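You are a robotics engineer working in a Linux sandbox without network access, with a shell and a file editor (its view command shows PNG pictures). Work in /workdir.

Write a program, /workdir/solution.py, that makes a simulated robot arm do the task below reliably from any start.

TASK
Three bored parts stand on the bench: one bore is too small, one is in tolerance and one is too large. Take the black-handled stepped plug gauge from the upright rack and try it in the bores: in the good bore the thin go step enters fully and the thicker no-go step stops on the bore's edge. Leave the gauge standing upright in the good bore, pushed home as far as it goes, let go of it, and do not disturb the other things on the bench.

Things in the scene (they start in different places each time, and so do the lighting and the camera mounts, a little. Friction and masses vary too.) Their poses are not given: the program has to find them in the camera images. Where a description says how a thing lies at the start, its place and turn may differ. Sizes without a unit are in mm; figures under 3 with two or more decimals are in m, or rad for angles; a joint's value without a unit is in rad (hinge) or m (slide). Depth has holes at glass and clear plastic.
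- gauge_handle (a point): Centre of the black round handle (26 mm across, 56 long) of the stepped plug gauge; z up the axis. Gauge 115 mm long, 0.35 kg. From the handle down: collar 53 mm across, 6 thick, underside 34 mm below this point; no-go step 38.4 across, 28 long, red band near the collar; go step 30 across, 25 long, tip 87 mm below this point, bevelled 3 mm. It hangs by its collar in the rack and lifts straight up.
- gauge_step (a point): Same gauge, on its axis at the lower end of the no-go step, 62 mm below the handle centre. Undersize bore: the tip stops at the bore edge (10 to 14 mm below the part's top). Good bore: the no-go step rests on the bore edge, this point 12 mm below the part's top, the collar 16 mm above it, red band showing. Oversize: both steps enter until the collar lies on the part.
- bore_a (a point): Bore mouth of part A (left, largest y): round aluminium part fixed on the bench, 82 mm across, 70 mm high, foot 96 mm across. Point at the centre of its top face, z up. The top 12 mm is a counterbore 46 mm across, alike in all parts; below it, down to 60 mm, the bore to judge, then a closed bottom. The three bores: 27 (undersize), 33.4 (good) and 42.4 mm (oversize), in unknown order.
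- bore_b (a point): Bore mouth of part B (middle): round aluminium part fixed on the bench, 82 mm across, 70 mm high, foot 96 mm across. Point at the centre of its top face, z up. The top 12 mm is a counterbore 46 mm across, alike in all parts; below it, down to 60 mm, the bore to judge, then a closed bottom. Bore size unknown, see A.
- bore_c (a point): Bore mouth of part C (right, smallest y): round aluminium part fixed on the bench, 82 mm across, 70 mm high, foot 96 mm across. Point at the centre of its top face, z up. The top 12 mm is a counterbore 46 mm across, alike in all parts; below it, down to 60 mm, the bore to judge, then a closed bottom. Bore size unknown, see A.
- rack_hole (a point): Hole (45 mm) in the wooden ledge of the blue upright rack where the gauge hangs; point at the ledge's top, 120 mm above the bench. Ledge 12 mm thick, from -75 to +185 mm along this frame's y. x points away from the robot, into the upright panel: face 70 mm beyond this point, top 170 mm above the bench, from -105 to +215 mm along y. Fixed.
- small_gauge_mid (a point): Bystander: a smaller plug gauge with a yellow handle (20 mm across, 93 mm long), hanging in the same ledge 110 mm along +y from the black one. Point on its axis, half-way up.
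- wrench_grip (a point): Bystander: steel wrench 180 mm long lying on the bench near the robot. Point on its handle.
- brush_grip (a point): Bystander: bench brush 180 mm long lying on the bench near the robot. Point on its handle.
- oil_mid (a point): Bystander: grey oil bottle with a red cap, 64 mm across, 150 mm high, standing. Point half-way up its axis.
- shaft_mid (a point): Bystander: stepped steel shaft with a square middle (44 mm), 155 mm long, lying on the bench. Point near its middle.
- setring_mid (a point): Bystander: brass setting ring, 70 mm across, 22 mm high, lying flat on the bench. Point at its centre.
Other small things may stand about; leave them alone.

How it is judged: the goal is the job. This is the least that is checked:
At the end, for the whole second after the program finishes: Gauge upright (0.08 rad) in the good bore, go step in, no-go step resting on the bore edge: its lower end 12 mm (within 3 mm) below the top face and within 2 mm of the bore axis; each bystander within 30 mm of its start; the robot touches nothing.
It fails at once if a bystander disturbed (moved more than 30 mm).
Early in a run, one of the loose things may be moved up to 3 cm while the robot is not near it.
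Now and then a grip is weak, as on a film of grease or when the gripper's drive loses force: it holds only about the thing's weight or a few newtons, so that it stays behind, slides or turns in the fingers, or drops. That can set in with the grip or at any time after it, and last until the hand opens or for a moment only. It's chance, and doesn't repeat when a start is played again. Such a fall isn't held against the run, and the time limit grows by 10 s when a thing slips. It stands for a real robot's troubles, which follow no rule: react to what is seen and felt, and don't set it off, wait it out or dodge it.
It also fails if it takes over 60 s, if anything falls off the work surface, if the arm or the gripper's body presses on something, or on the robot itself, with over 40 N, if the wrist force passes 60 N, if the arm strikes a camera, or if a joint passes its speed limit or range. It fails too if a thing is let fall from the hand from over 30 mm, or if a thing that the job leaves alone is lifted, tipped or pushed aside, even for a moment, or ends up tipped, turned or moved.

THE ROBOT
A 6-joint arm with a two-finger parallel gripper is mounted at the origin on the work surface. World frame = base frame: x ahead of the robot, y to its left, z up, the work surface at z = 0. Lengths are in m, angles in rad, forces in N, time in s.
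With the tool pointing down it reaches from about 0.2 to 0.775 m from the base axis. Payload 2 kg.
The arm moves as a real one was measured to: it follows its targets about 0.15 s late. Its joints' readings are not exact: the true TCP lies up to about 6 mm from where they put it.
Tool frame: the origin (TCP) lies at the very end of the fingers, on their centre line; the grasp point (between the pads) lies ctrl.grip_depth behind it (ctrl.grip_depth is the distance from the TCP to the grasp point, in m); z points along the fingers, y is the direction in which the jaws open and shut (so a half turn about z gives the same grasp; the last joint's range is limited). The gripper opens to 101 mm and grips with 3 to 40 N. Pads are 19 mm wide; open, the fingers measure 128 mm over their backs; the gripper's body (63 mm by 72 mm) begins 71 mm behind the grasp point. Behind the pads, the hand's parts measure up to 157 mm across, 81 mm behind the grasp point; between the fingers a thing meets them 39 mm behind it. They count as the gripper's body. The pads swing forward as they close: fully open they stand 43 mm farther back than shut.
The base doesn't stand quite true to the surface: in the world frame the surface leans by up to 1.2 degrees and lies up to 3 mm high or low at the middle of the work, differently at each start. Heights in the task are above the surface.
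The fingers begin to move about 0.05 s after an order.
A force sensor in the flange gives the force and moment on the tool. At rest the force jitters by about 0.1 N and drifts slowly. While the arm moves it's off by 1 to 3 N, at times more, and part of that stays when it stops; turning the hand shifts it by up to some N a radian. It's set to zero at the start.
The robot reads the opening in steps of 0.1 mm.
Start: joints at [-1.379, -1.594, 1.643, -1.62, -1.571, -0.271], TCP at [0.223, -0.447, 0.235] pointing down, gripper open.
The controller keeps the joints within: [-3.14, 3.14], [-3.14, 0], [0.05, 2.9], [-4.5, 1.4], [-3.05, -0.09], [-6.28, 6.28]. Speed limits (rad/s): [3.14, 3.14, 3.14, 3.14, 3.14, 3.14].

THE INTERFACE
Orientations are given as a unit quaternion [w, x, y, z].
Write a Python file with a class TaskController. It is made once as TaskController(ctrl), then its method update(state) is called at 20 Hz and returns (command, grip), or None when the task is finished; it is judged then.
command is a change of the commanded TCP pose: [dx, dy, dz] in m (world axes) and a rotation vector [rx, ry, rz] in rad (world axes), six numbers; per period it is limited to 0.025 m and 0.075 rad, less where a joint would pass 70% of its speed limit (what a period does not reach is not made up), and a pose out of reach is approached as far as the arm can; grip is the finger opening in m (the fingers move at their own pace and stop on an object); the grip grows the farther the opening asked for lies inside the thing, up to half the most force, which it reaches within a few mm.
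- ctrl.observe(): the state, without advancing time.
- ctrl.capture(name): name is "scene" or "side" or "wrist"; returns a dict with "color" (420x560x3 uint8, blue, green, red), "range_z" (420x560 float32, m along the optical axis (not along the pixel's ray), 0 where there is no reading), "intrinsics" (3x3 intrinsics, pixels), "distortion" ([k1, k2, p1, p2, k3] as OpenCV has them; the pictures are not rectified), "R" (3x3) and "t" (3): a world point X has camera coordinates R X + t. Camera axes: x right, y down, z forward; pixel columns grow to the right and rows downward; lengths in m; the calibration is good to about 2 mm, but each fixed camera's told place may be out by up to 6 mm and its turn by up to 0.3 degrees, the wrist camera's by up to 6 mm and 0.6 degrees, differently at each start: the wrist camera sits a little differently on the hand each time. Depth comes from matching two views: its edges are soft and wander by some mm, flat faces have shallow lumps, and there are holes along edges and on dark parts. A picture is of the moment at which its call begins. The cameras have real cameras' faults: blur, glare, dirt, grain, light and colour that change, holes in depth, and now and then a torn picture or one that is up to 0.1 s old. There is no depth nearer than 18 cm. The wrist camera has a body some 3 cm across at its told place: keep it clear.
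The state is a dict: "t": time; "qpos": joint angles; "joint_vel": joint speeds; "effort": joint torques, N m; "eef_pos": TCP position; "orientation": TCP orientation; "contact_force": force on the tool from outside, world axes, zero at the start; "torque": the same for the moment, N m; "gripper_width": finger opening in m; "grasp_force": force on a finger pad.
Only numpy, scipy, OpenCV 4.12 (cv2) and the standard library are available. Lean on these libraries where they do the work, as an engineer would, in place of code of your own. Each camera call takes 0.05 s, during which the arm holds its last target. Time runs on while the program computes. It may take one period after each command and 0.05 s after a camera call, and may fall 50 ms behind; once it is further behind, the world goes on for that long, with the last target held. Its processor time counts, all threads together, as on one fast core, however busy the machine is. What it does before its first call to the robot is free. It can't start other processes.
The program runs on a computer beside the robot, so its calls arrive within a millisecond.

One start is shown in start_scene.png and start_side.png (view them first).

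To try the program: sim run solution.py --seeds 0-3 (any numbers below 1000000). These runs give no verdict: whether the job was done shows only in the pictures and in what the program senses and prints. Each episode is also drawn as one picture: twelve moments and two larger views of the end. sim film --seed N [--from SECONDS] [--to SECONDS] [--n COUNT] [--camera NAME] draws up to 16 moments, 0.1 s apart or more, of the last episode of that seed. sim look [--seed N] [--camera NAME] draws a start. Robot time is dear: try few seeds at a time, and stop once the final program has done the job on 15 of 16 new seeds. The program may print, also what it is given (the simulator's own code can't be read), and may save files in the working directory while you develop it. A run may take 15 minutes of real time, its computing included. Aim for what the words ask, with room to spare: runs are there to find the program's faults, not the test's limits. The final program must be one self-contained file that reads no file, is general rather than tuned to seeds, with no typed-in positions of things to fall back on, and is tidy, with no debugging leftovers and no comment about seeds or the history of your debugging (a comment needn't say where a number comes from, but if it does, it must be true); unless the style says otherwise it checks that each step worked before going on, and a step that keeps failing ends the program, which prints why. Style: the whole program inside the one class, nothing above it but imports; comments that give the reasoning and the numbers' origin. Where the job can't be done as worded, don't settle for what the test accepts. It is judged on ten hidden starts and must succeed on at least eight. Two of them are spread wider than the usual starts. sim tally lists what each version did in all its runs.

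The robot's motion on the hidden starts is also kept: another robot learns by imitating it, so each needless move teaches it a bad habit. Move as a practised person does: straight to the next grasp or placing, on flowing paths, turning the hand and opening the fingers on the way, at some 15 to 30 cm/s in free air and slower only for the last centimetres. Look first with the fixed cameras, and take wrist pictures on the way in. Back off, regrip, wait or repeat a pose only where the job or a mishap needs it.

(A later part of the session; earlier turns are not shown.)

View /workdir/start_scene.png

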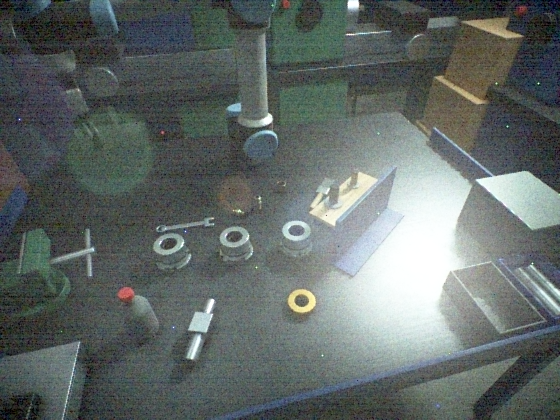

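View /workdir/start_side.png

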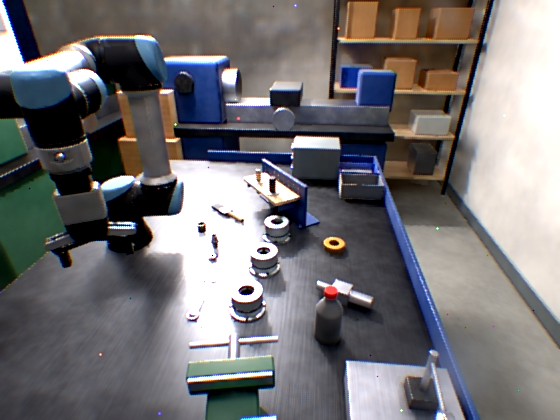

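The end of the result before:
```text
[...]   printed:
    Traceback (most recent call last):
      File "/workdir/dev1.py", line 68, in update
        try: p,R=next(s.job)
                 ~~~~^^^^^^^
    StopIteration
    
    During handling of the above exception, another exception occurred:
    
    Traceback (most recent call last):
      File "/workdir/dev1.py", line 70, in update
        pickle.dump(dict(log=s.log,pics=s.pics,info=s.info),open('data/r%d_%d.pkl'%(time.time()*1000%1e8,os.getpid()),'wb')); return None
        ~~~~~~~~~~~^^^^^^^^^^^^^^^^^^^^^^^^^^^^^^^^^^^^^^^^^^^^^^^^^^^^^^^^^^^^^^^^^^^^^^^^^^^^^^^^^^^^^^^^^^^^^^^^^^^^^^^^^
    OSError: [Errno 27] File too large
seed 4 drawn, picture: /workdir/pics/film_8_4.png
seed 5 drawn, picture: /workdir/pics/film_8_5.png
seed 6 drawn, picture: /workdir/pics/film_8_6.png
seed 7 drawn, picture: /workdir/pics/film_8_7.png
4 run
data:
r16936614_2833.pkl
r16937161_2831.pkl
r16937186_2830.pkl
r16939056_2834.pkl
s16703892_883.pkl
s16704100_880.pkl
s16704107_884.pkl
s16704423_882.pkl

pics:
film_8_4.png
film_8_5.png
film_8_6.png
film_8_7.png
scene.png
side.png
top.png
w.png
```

```bash
cd /workdir; ls -la data; cat > salv.py <<'E'
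import pickle,glob
for k,f in enumerate(sorted(glob.glob('data/r1*.pkl'))):
    u=pickle._Unpickler(open(f,'rb'))
    try:u.load()
    except Exception as e: pass
    vals=list(u.memo.values())
    pics=[v for v in vals if isinstance(v,tuple) and len(v)==3 and isinstance(v[0],str) and isinstance(v[2],dict) and 'color' in v[2]]
    log=[v for v in vals if isinstance(v,tuple) and len(v)==3 and isinstance(v[0],dict) and 'qpos' in v[0]]
    print(f,len(log),[p[0] for p in pics])
    pickle.dump(dict(log=log,pics=pics),open('data/a%d.pkl'%k,'wb'))
E
python3 salv.py
```

View /workdir/pics/film_8_4.png

```text
total 320056
drwxr-xr-x 2 agent agent     4096 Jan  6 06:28 .
drwxr-xr-x 4 agent agent     4096 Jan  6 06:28 ..
-rw-r--r-- 1 agent agent 67108864 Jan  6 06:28 r16936614_2833.pkl
-rw-r--r-- 1 agent agent 67108864 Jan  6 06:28 r16937161_2831.pkl
-rw-r--r-- 1 agent agent 67108864 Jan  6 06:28 r16937186_2830.pkl
-rw-r--r-- 1 agent agent 67108864 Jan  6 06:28 r16939056_2834.pkl
-rw-r--r-- 1 agent agent 14822462 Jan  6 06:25 s16703892_883.pkl
-rw-r--r-- 1 agent agent 14822462 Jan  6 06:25 s16704100_880.pkl
-rw-r--r-- 1 agent agent 14822462 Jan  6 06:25 s16704107_884.pkl
-rw-r--r-- 1 agent agent 14822462 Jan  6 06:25 s16704423_882.pkl
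data/r16936614_2833.pkl 269 ['fly', 'fly', 'fly', 'fly', 'fly', 'fly', 'fly', 'fly', 'fly', 'fly', 'fly', 'fly', 'fly', 'fly', 'fly', 'fly', 'fly', 'fly', 'above', 'down', 'down', 'down', 'down', 'down', 'at', 'shut', 'lift', 'lift', 'lift', 'lifted', 'carry', 'carry', 'carry', 'carry', 'carry', 'carry', 'carry', 'carry', 'carry', 'carry']
data/r16937161_2831.pkl 286 ['fly', 'fly', 'fly', 'fly', 'fly', 'fly', 'fly', 'fly', 'fly', 'fly', 'fly', 'fly', 'fly', 'fly', 'fly', 'fly', 'fly', 'fly', 'above', 'down', 'down', 'down', 'down', 'down', 'at', 'shut', 'lift', 'lift', 'lift', 'lifted', 'carry', 'carry', 'carry', 'carry', 'carry', 'carry', 'carry', 'carry', 'carry', 'carry']
data/r16937186_2830.pkl 258 ['fly', 'fly', 'fly', 'fly', 'fly', 'fly', 'fly', 'fly', 'fly', 'fly', 'fly', 'fly', 'fly', 'fly', 'fly', 'fly', 'fly', 'fly', 'fly', 'fly', 'above', 'down', 'down', 'down', 'down', 'down', 'at', 'shut', 'lift', 'lift', 'lift', 'lifted', 'carry', 'carry', 'carry', 'carry', 'carry', 'carry', 'carry', 'carry']
data/r16939056_2834.pkl 263 ['fly', 'fly', 'fly', 'fly', 'fly', 'fly', 'fly', 'fly', 'fly', 'fly', 'fly', 'fly', 'fly', 'fly', 'fly', 'fly', 'fly', 'fly', 'fly', 'fly', 'above', 'down', 'down', 'down', 'down', 'down', 'at', 'shut', 'lift', 'lift', 'lift', 'lifted', 'carry', 'carry', 'carry', 'carry', 'carry', 'carry', 'carry', 'carry']
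```

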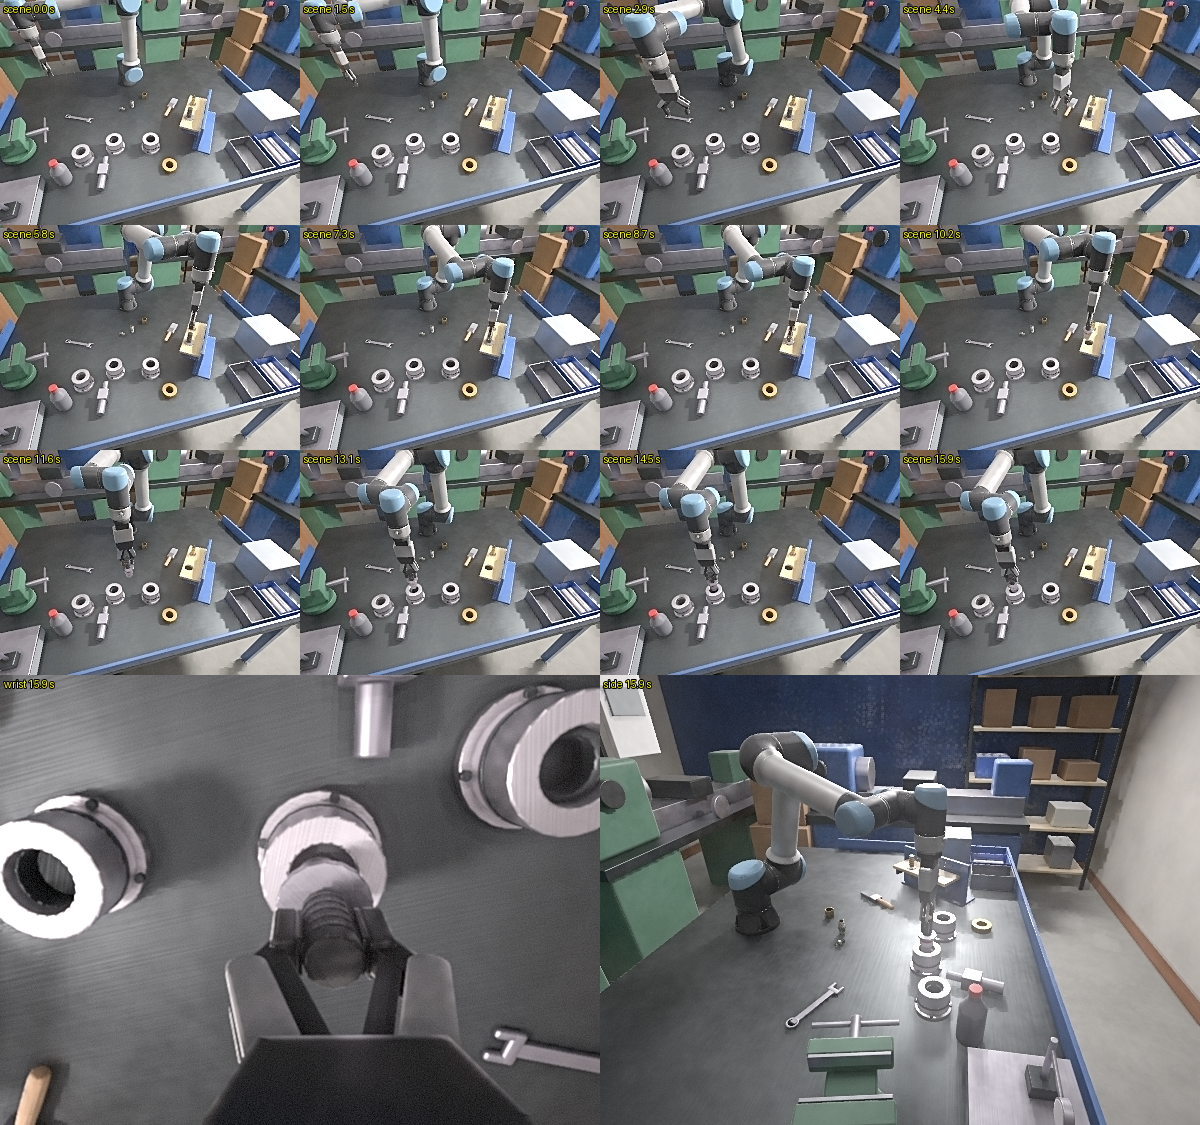

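```bash
cd /workdir; rm data/r1*; cat > v2.py <<'E'
import pickle,cv2,numpy as np,sys
def sheet(k,idx,out,depth=False):
    d=pickle.load(open('data/a%d.pkl'%k,'rb'));ims=[]
    for i in idx:
        t,st,c=d['pics'][i];im=c['color'].copy();cv2.putText(im,'%d %s'%(i,t),(5,15),0,.5,(0,255,255));ims.append(im)
        if depth:
            z=c['range_z'];h=cv2.applyColorMap(np.clip((z-.15)/.3*255,0,255).astype(np.uint8),cv2.COLORMAP_TURBO);h[z==0]=0;ims.append(h)
    n=4 if depth else 3
    cv2.imwrite(out,np.vstack([np.hstack(ims[i:i+n]) for i in range(0,len(ims),n)]))
sheet(0,[3,5,7,9,11,13,15,18,20,24,25,39],'pics/a.png')
sheet(2,[6,9,16,20,22,26,27,39],'pics/b.png',True)
E
python3 v2.py; python3 - <<'E'
import pickle,numpy as np
np.set_printoptions(precision=1,suppress=True,linewidth=150)
d=pickle.load(open('/workdir/data/a0.pkl','rb'))
for i,(st,p,g) in enumerate(d['log']):
  if i%6==0 or i>235 or 112<i<135: print(i,round(st['t'],2),p*1e3,(st['eef_pos']-p)*1e3,st['contact_force'],st['torque']*100,g,round(st['gripper_width']*1e3,1),round(st['grasp_force'],1))
E
```

View /workdir/pics/a.png

View /workdir/pics/b.png

```text
0 0.0 [ 223.5 -447.2  235. ] [-0.2 -0.2 -0. ] [0. 0. 0.] [ 1.2 -0.4 -1.1] 0.07 100.8 0.0
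6 0.83 [ 237.3 -434.1  235.1] [-10.   -9.4  -0.1] [-0.4  0.2  0. ] [-1.9  4.4 -0.4] 0.07 71.8 0.0
12 1.23 [ 275.7 -397.5  235.3] [-21.8 -21.   -0.1] [-0.4  0.5 -0.1] [-3.1  7.5  0.5] 0.07 70.0 0.0
18 1.58 [ 323.8 -349.8  235.6] [-29.1 -29.5  -0.2] [-0.4 -1.2  0.5] [-3.5  2.9  0.2] 0.07 70.0 0.0
24 1.98 [ 387.5 -279.8  235.8] [-32.8 -37.8  -0. ] [-0.2  0.1 -0.3] [-3.2  6.8 -0.2] 0.07 70.0 0.0
30 2.33 [ 442.4 -206.4  235.6] [-31.8 -45.2   0. ] [-1.2  1.2 -0.8] [-2.7  3.1  1.5] 0.07 70.0 0.0
36 2.73 [ 495.3 -110.8  235. ] [-25.6 -50.7   0.4] [ 0.1  0.4 -0.3] [3.3 1.7 2.8] 0.07 70.0 0.0
42 3.08 [531.5 -22.2 234.1] [-20.5 -53.7   0.6] [-0.9  0.7 -1. ] [-1.9  1.6  4.1] 0.07 70.0 0.0
48 3.48 [562.7  76.2 232.9] [-14.8 -50.2   0.7] [-2.8  0.8 -0.5] [1.9 6.2 4. ] 0.07 70.0 0.0
54 3.83 [583.  152.6 231.9] [-11.  -44.2   0.7] [-2.7  0.6 -0. ] [4.3 2.9 3.9] 0.07 70.0 0.0
60 4.23 [599.4 220.4 230.9] [ -7.5 -32.3   0.5] [-3.1  0.5  0.1] [4.9 7.1 6.1] 0.07 70.0 0.0
66 4.58 [607.8 256.5 230.4] [ -4.3 -19.1   0.3] [-3.5  0.9 -0.5] [5.5 6.4 5.2] 0.07 70.0 0.0
72 4.98 [610.  266.  230.2] [-0.4 -1.7 -0. ] [-3.2  0.6  0.6] [6.1 6.4 5.4] 0.07 70.0 0.0
78 5.28 [610.  266.  229.7] [-0.  -0.   0.5] [-3.6  0.3  0.5] [2.6 7.1 4. ] 0.07 70.0 0.0
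84 5.73 [610.  266.  197.6] [-0.   0.  20.4] [-3.3  0.6  1. ] [4.2 6.5 2.8] 0.07 70.0 0.0
90 6.13 [610.  266.  153.9] [-0.1  0.  20.8] [-3.3  0.6 -0.2] [1.4 8.5 4.7] 0.07 70.0 0.0
96 6.48 [610.  266.  144.2] [-0.1  0.   2.6] [-3.4  0.6  0.5] [2.4 7.4 4.8] 0.07 70.0 0.0
102 6.83 [610.  266.  144.2] [-0.  0.  0.] [-2.6  0.7  0.3] [3.2 4.4 4.4] 0.015 70.0 0.0
108 7.13 [610.  266.  144.2] [ 0.2 -0.1  0.1] [-2.2 -0.3  1.4] [-17.8  -9.2   3.7] 0.015 33.2 0.4
113 7.38 [610.  266.  144.2] [ 1.7 -1.4  1.4] [ 4.7 -7.7  8.7] [-291.2 -254.5    4.5] 0.015 25.2 20.0
114 7.43 [610.  266.  144.2] [ 1.7 -1.4  1.3] [ 4.7 -7.8  9.1] [-290.6 -254.1    5.2] 0.015 25.2 20.0
115 7.48 [610.  266.  144.2] [ 1.7 -1.4  1.3] [ 4.6 -8.   8.5] [-290.  -253.8    7.1] 0.015 25.2 20.0
116 7.53 [610.  266.  144.2] [ 1.7 -1.4  1.3] [ 4.3 -7.8  8.4] [-291.9 -257.1    4.3] 0.015 25.2 20.0
117 7.58 [610.  266.  144.2] [ 1.7 -1.4  1.3] [ 4.5 -7.8  8.7] [-289.8 -253.9    6. ] 0.015 25.2 20.0
118 7.63 [610.  266.  144.2] [ 1.7 -1.4  1.3] [ 4.5 -8.1  8.5] [-292.3 -255.3    6.4] 0.015 25.2 20.0
119 7.68 [610.  266.  144.2] [ 1.7 -1.4  1.4] [ 4.5 -8.1  8.8] [-291.6 -254.6    5.5] 0.015 25.2 20.0
120 7.73 [610.  266.  144.2] [ 1.7 -1.4  1.4] [ 4.7 -7.8  8.7] [-290.3 -254.4    5.7] 0.015 25.2 20.0
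121 7.78 [610.  266.  145.1] [ 1.7 -1.4  0.5] [ 4.8 -7.9  8.4] [-291.7 -253.8    5.4] 0.015 25.2 20.0
122 7.88 [610.  266.  147.4] [ 1.7 -1.4 -1.9] [ 4.4 -7.8  8.6] [-291.1 -257.1    4.9] 0.015 25.2 20.0
123 7.93 [610.  266.  151.2] [ 1.6 -1.4 -5.5] [ 5.  -7.5  5.3] [-284.3 -276.1    6.8] 0.015 25.2 19.7
124 7.98 [610.  266.  161.8] [  1.4  -1.4 -15.8] [ 5.9 -7.2 -2.7] [-270.  -303.4    2. ] 0.015 25.2 19.3
125 8.08 [610.  266.  168.3] [  1.   -1.6 -19.8] [ 4.9 -7.9 -5.9] [-304.1 -280.1    4.5] 0.015 25.2 19.6
126 8.13 [610.  266.  175.4] [  0.8  -1.7 -24.1] [ 4.4 -7.8 -7.1] [-301.1 -280.7    5.1] 0.015 25.2 19.9
127 8.18 [610.  266.  182.7] [  0.8  -1.6 -26.3] [ 3.7 -7.3 -6.5] [-283.6 -251.9    4.9] 0.015 25.2 19.9
128 8.23 [610.  266.  197.6] [  0.8  -1.5 -35. ] [ 4.1 -6.9 -6. ] [-263.6 -234.1    5.5] 0.015 25.2 19.9
129 8.33 [610.  266.  204.8] [  0.8  -1.1 -29.6] [-2.9  1.3 -2.5] [48.4 39.3  5. ] 0.015 25.2 18.9
130 8.38 [610.  266.  211.4] [ -0.1  -0.3 -30.4] [-3.6  0.9 -5.8] [10.4 20.4  3.2] 0.015 25.2 18.9
131 8.43 [610.  266.  217.3] [ -0.1  -0.1 -28.6] [-3.6  0.8 -3.7] [3.4 5.6 4.9] 0.015 25.2 18.9
132 8.48 [610.  266.  226.4] [  0.1  -0.  -29.6] [-2.9  0.7 -3.6] [3.6 2.8 4.7] 0.015 25.2 18.9
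133 8.58 [610. 266. 229.] [  0.2   0.1 -19.1] [-2.7  0.9 -1.9] [6.7 0.5 4. ] 0.015 25.2 18.9
134 8.63 [610.  266.  230.2] [ -0.    0.  -15.4] [-2.8  0.3 -4. ] [ 3.3 10.6  4.8] 0.015 25.2 18.9
138 8.83 [610.  266.  230.2] [ 0.   0.  -1.9] [-3.2  1.1 -3.6] [4.2 4.5 5.6] 0.015 25.2 18.9
144 9.13 [609.8 265.6 230.2] [ 0.1  0.4 -0.4] [-3.1  1.  -3.8] [4.6 5.  5.2] 0.015 25.2 18.9
150 9.58 [593.6 235.2 228.7] [10.7 20.3  0.6] [-2.2  1.8 -3.5] [12.2 -1.   4. ] 0.015 25.2 18.9
156 9.98 [558.4 169.  225.6] [19.7 36.8  1.6] [-2.3  1.2 -3.8] [6.6 3.6 4.6] 0.015 25.2 18.9
162 10.38 [513.4  84.3 221.5] [24.  44.5  2.1] [-3.4  0.8 -3. ] [8.3 6.9 4.2] 0.015 25.2 18.9
168 10.78 [467.7  -1.6 217.4] [23.5 43.4  2. ] [-2.7  1.1 -3.2] [7.7 4.6 3.7] 0.015 25.2 18.9
174 11.18 [430.5 -71.4 214. ] [18.  33.4  1.4] [-2.3  1.5 -3.4] [6.2 4.5 3. ] 0.015 25.2 18.9
180 11.58 [ 411.  -108.1  212.3] [ 7.8 14.6  0.5] [-1.6  0.5 -3.1] [-2.8  6.4  1.7] 0.015 25.2 18.9
186 11.98 [ 410.  -110.   200.9] [0.  0.4 9.9] [-1.   1.1 -3.4] [5.3 3.9 2.6] 0.015 25.2 18.9
192 12.38 [ 410.  -110.   163.5] [-0.2  0.2 18.9] [-2.2  1.2 -3.4] [8.6 8.3 1.9] 0.015 25.2 18.9
198 12.73 [ 410.  -110.   152.2] [-0.2  0.2  3.1] [-1.5  1.4 -3.8] [ 4.6 -0.5  1.7] 0.015 25.2 18.9
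204 13.03 [ 410.  -110.   152.2] [-0.2  0.1 -0.2] [-1.4  1.6 -3.1] [5.2 2.  3.2] 0.015 25.2 18.9
210 13.38 [ 410. -110.  148.] [-0.2  0.1  2.4] [-1.5  0.9 -3.3] [4.6 1.1 2.1] 0.015 25.2 18.9
216 13.68 [ 410.  -110.   143.8] [-0.2  0.1  2.5] [-1.4  0.8 -3.4] [4.3 1.2 1.8] 0.015 25.2 18.9
222 13.98 [ 410.  -110.   139.6] [-0.2  0.1  2.5] [-1.   1.2 -3.6] [5.1 1.1 1.3] 0.015 25.2 18.9
228 14.28 [ 410.  -110.   135.4] [-0.2  0.2  2.5] [-1.8  1.1 -2.9] [4.6 2.7 1.1] 0.015 25.2 18.9
234 14.58 [ 410.  -110.   131.2] [-0.2  0.1  2.5] [-1.3  0.4 -3.4] [-5.  -3.2  2.4] 0.015 25.2 18.9
236 14.68 [ 410.  -110.   129.8] [-0.1  0.1  2.5] [-1.4  0.5 -3.7] [-6.8 -4.1  1.7] 0.015 25.2 18.9
237 14.73 [ 410.  -110.   129.1] [-0.2  0.1  2.5] [-1.4  0.4 -3.4] [-6.  -4.8  2. ] 0.015 25.2 18.9
238 14.78 [ 410.  -110.   128.4] [-0.2  0.1  2.5] [-1.4  0.2 -3.2] [-8.7 -5.   1.9] 0.015 25.2 18.9
239 14.83 [ 410.  -110.   127.7] [-0.2  0.1  2.5] [-1.2  0.2 -3.4] [-8.1 -4.6  1.8] 0.015 25.2 18.9
240 14.88 [ 410. -110.  127.] [-0.2  0.1  2.5] [-1.  0. -3.] [-10.   -6.8   2.7] 0.015 25.2 18.9
241 14.93 [ 410.  -110.   126.3] [-0.2  0.1  2.5] [-0.9  0.5 -2.9] [-10.2  -6.7   2.2] 0.015 25.2 18.9
242 14.98 [ 410.  -110.   125.6] [-0.1  0.1  2.5] [-0.8 -0.1 -3.3] [-10.5  -6.3   1.7] 0.015 25.2 19.0
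243 15.03 [ 410.  -110.   124.9] [-0.2  0.1  2.5] [-1.3  0.4 -3.2] [-10.1  -6.2   1.6] 0.015 25.2 19.0
244 15.08 [ 410.  -110.   124.2] [-0.1  0.1  2.5] [-0.8  0.5 -2.6] [-9.7 -7.2  2.6] 0.015 25.2 19.0
245 15.13 [ 410.  -110.   123.5] [-0.2  0.1  2.5] [-1.   0.5 -2.8] [-13.8  -9.9   1.9] 0.015 25.2 19.0
246 15.18 [ 410.  -110.   122.8] [-0.1  0.   2.6] [-0.7 -0.1 -2.2] [-30.7 -23.7   1.2] 0.015 25.2 19.1
247 15.23 [ 410.  -110.   122.1] [-0.  -0.1  2.6] [-0.7 -0.3 -3.3] [-39.7 -29.6   0.8] 0.015 25.2 19.0
248 15.28 [ 410.  -110.   121.4] [-0.  -0.1  2.6] [-0.2 -0.7 -2.7] [-52.8 -40.7   2. ] 0.015 25.2 19.0
249 15.33 [ 410.  -110.   120.7] [-0.  -0.1  2.6] [-0.3 -0.9 -3. ] [-56.5 -43.5   1.3] 0.015 25.2 19.0
250 15.38 [ 410. -110.  120.] [ 0.  -0.1  2.6] [-0.3 -0.9 -2.4] [-58.7 -44.6   0.2] 0.015 25.2 19.0
251 15.43 [ 410.  -110.   119.3] [ 0.  -0.1  2.6] [-0.4 -0.5 -3. ] [-57.7 -43.6   1.8] 0.015 25.2 19.0
252 15.48 [ 410.  -110.   118.6] [ 0.  -0.1  2.6] [-0.1 -0.9 -2.6] [-60.  -46.4   1.3] 0.015 25.2 19.0
253 15.53 [ 410.  -110.   117.9] [ 0.  -0.1  2.6] [-0.7 -0.7 -2.8] [-60.1 -48.2   2.2] 0.015 25.2 19.0
254 15.58 [ 410.  -110.   117.2] [ 0.  -0.1  2.7] [-0.5 -0.6 -2.8] [-61.7 -47.4   0.8] 0.015 25.2 19.0
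255 15.63 [ 410.  -110.   116.5] [ 0.  -0.1  2.7] [-0.3 -1.2 -2.8] [-64.5 -50.8   0.9] 0.015 25.2 19.0
256 15.68 [ 410.  -110.   115.8] [ 0.1 -0.1  2.7] [-0.1 -0.9 -2.6] [-66.3 -49.7   0.3] 0.015 25.2 19.0
257 15.73 [ 410.  -110.   115.1] [ 0.  -0.2  2.7] [-0.1 -1.6 -3. ] [-66.7 -49.9   0.4] 0.015 25.2 19.0
258 15.78 [ 410.  -110.   114.4] [ 0.  -0.2  2.7] [ 0.1 -0.7 -2.7] [-66.7 -53.1   3.8] 0.015 25.2 19.1
259 15.83 [ 410.  -110.   113.7] [ 0.1 -0.2  2.7] [ 0.1 -0.6 -3. ] [-67.9 -52.2   2.2] 0.015 25.2 19.1
260 15.88 [ 410. -110.  113.] [ 0.3 -0.4  3. ] [-0.5 -0.4  8.7] [-50.  -37.    2.9] 0.015 25.2 20.1
261 15.93 [ 410. -110.  113.] [ 0.7 -0.6  2.8] [-1.6 -0.2 17.3] [-25.1   5.2   5.3] 0.015 25.2 20.9
262 15.98 [ 410. -110.  113.] [ 1.  -0.8  2.6] [-2.3 -0.8 24. ] [-21.8  37.6   5. ] 0.015 25.2 21.6
263 16.03 [ 410. -110.  113.] [ 1.2 -1.   2.4] [-2.6 -0.7 28.2] [-24.8  50.7   6.5] 0.015 25.2 22.0
264 16.08 [ 410. -110.  113.] [ 1.4 -1.1  2.3] [-2.9 -1.8 28.3] [-43.7  54.6   5.1] 0.015 25.2 22.1
265 16.13 [ 410. -110.  113.] [ 1.5 -1.2  2.2] [-2.9 -1.4 28.2] [-44.9  51.2   4.3] 0.015 25.2 22.2
266 16.18 [ 410. -110.  113.] [ 1.5 -1.2  2.2] [-2.8 -1.1 30.4] [-32.9  55.2   5.6] 0.015 25.2 22.4
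267 16.23 [ 410. -110.  113.] [ 1.5 -1.3  2.2] [-2.8 -1.  30.5] [-32.5  54.3   6.2] 0.015 25.2 22.4
268 16.28 [ 410. -110.  113.] [ 1.5 -1.3  2.2] [-2.7 -0.9 30.4] [-31.9  56.8   7.5] 0.015 25.2 22.5
```

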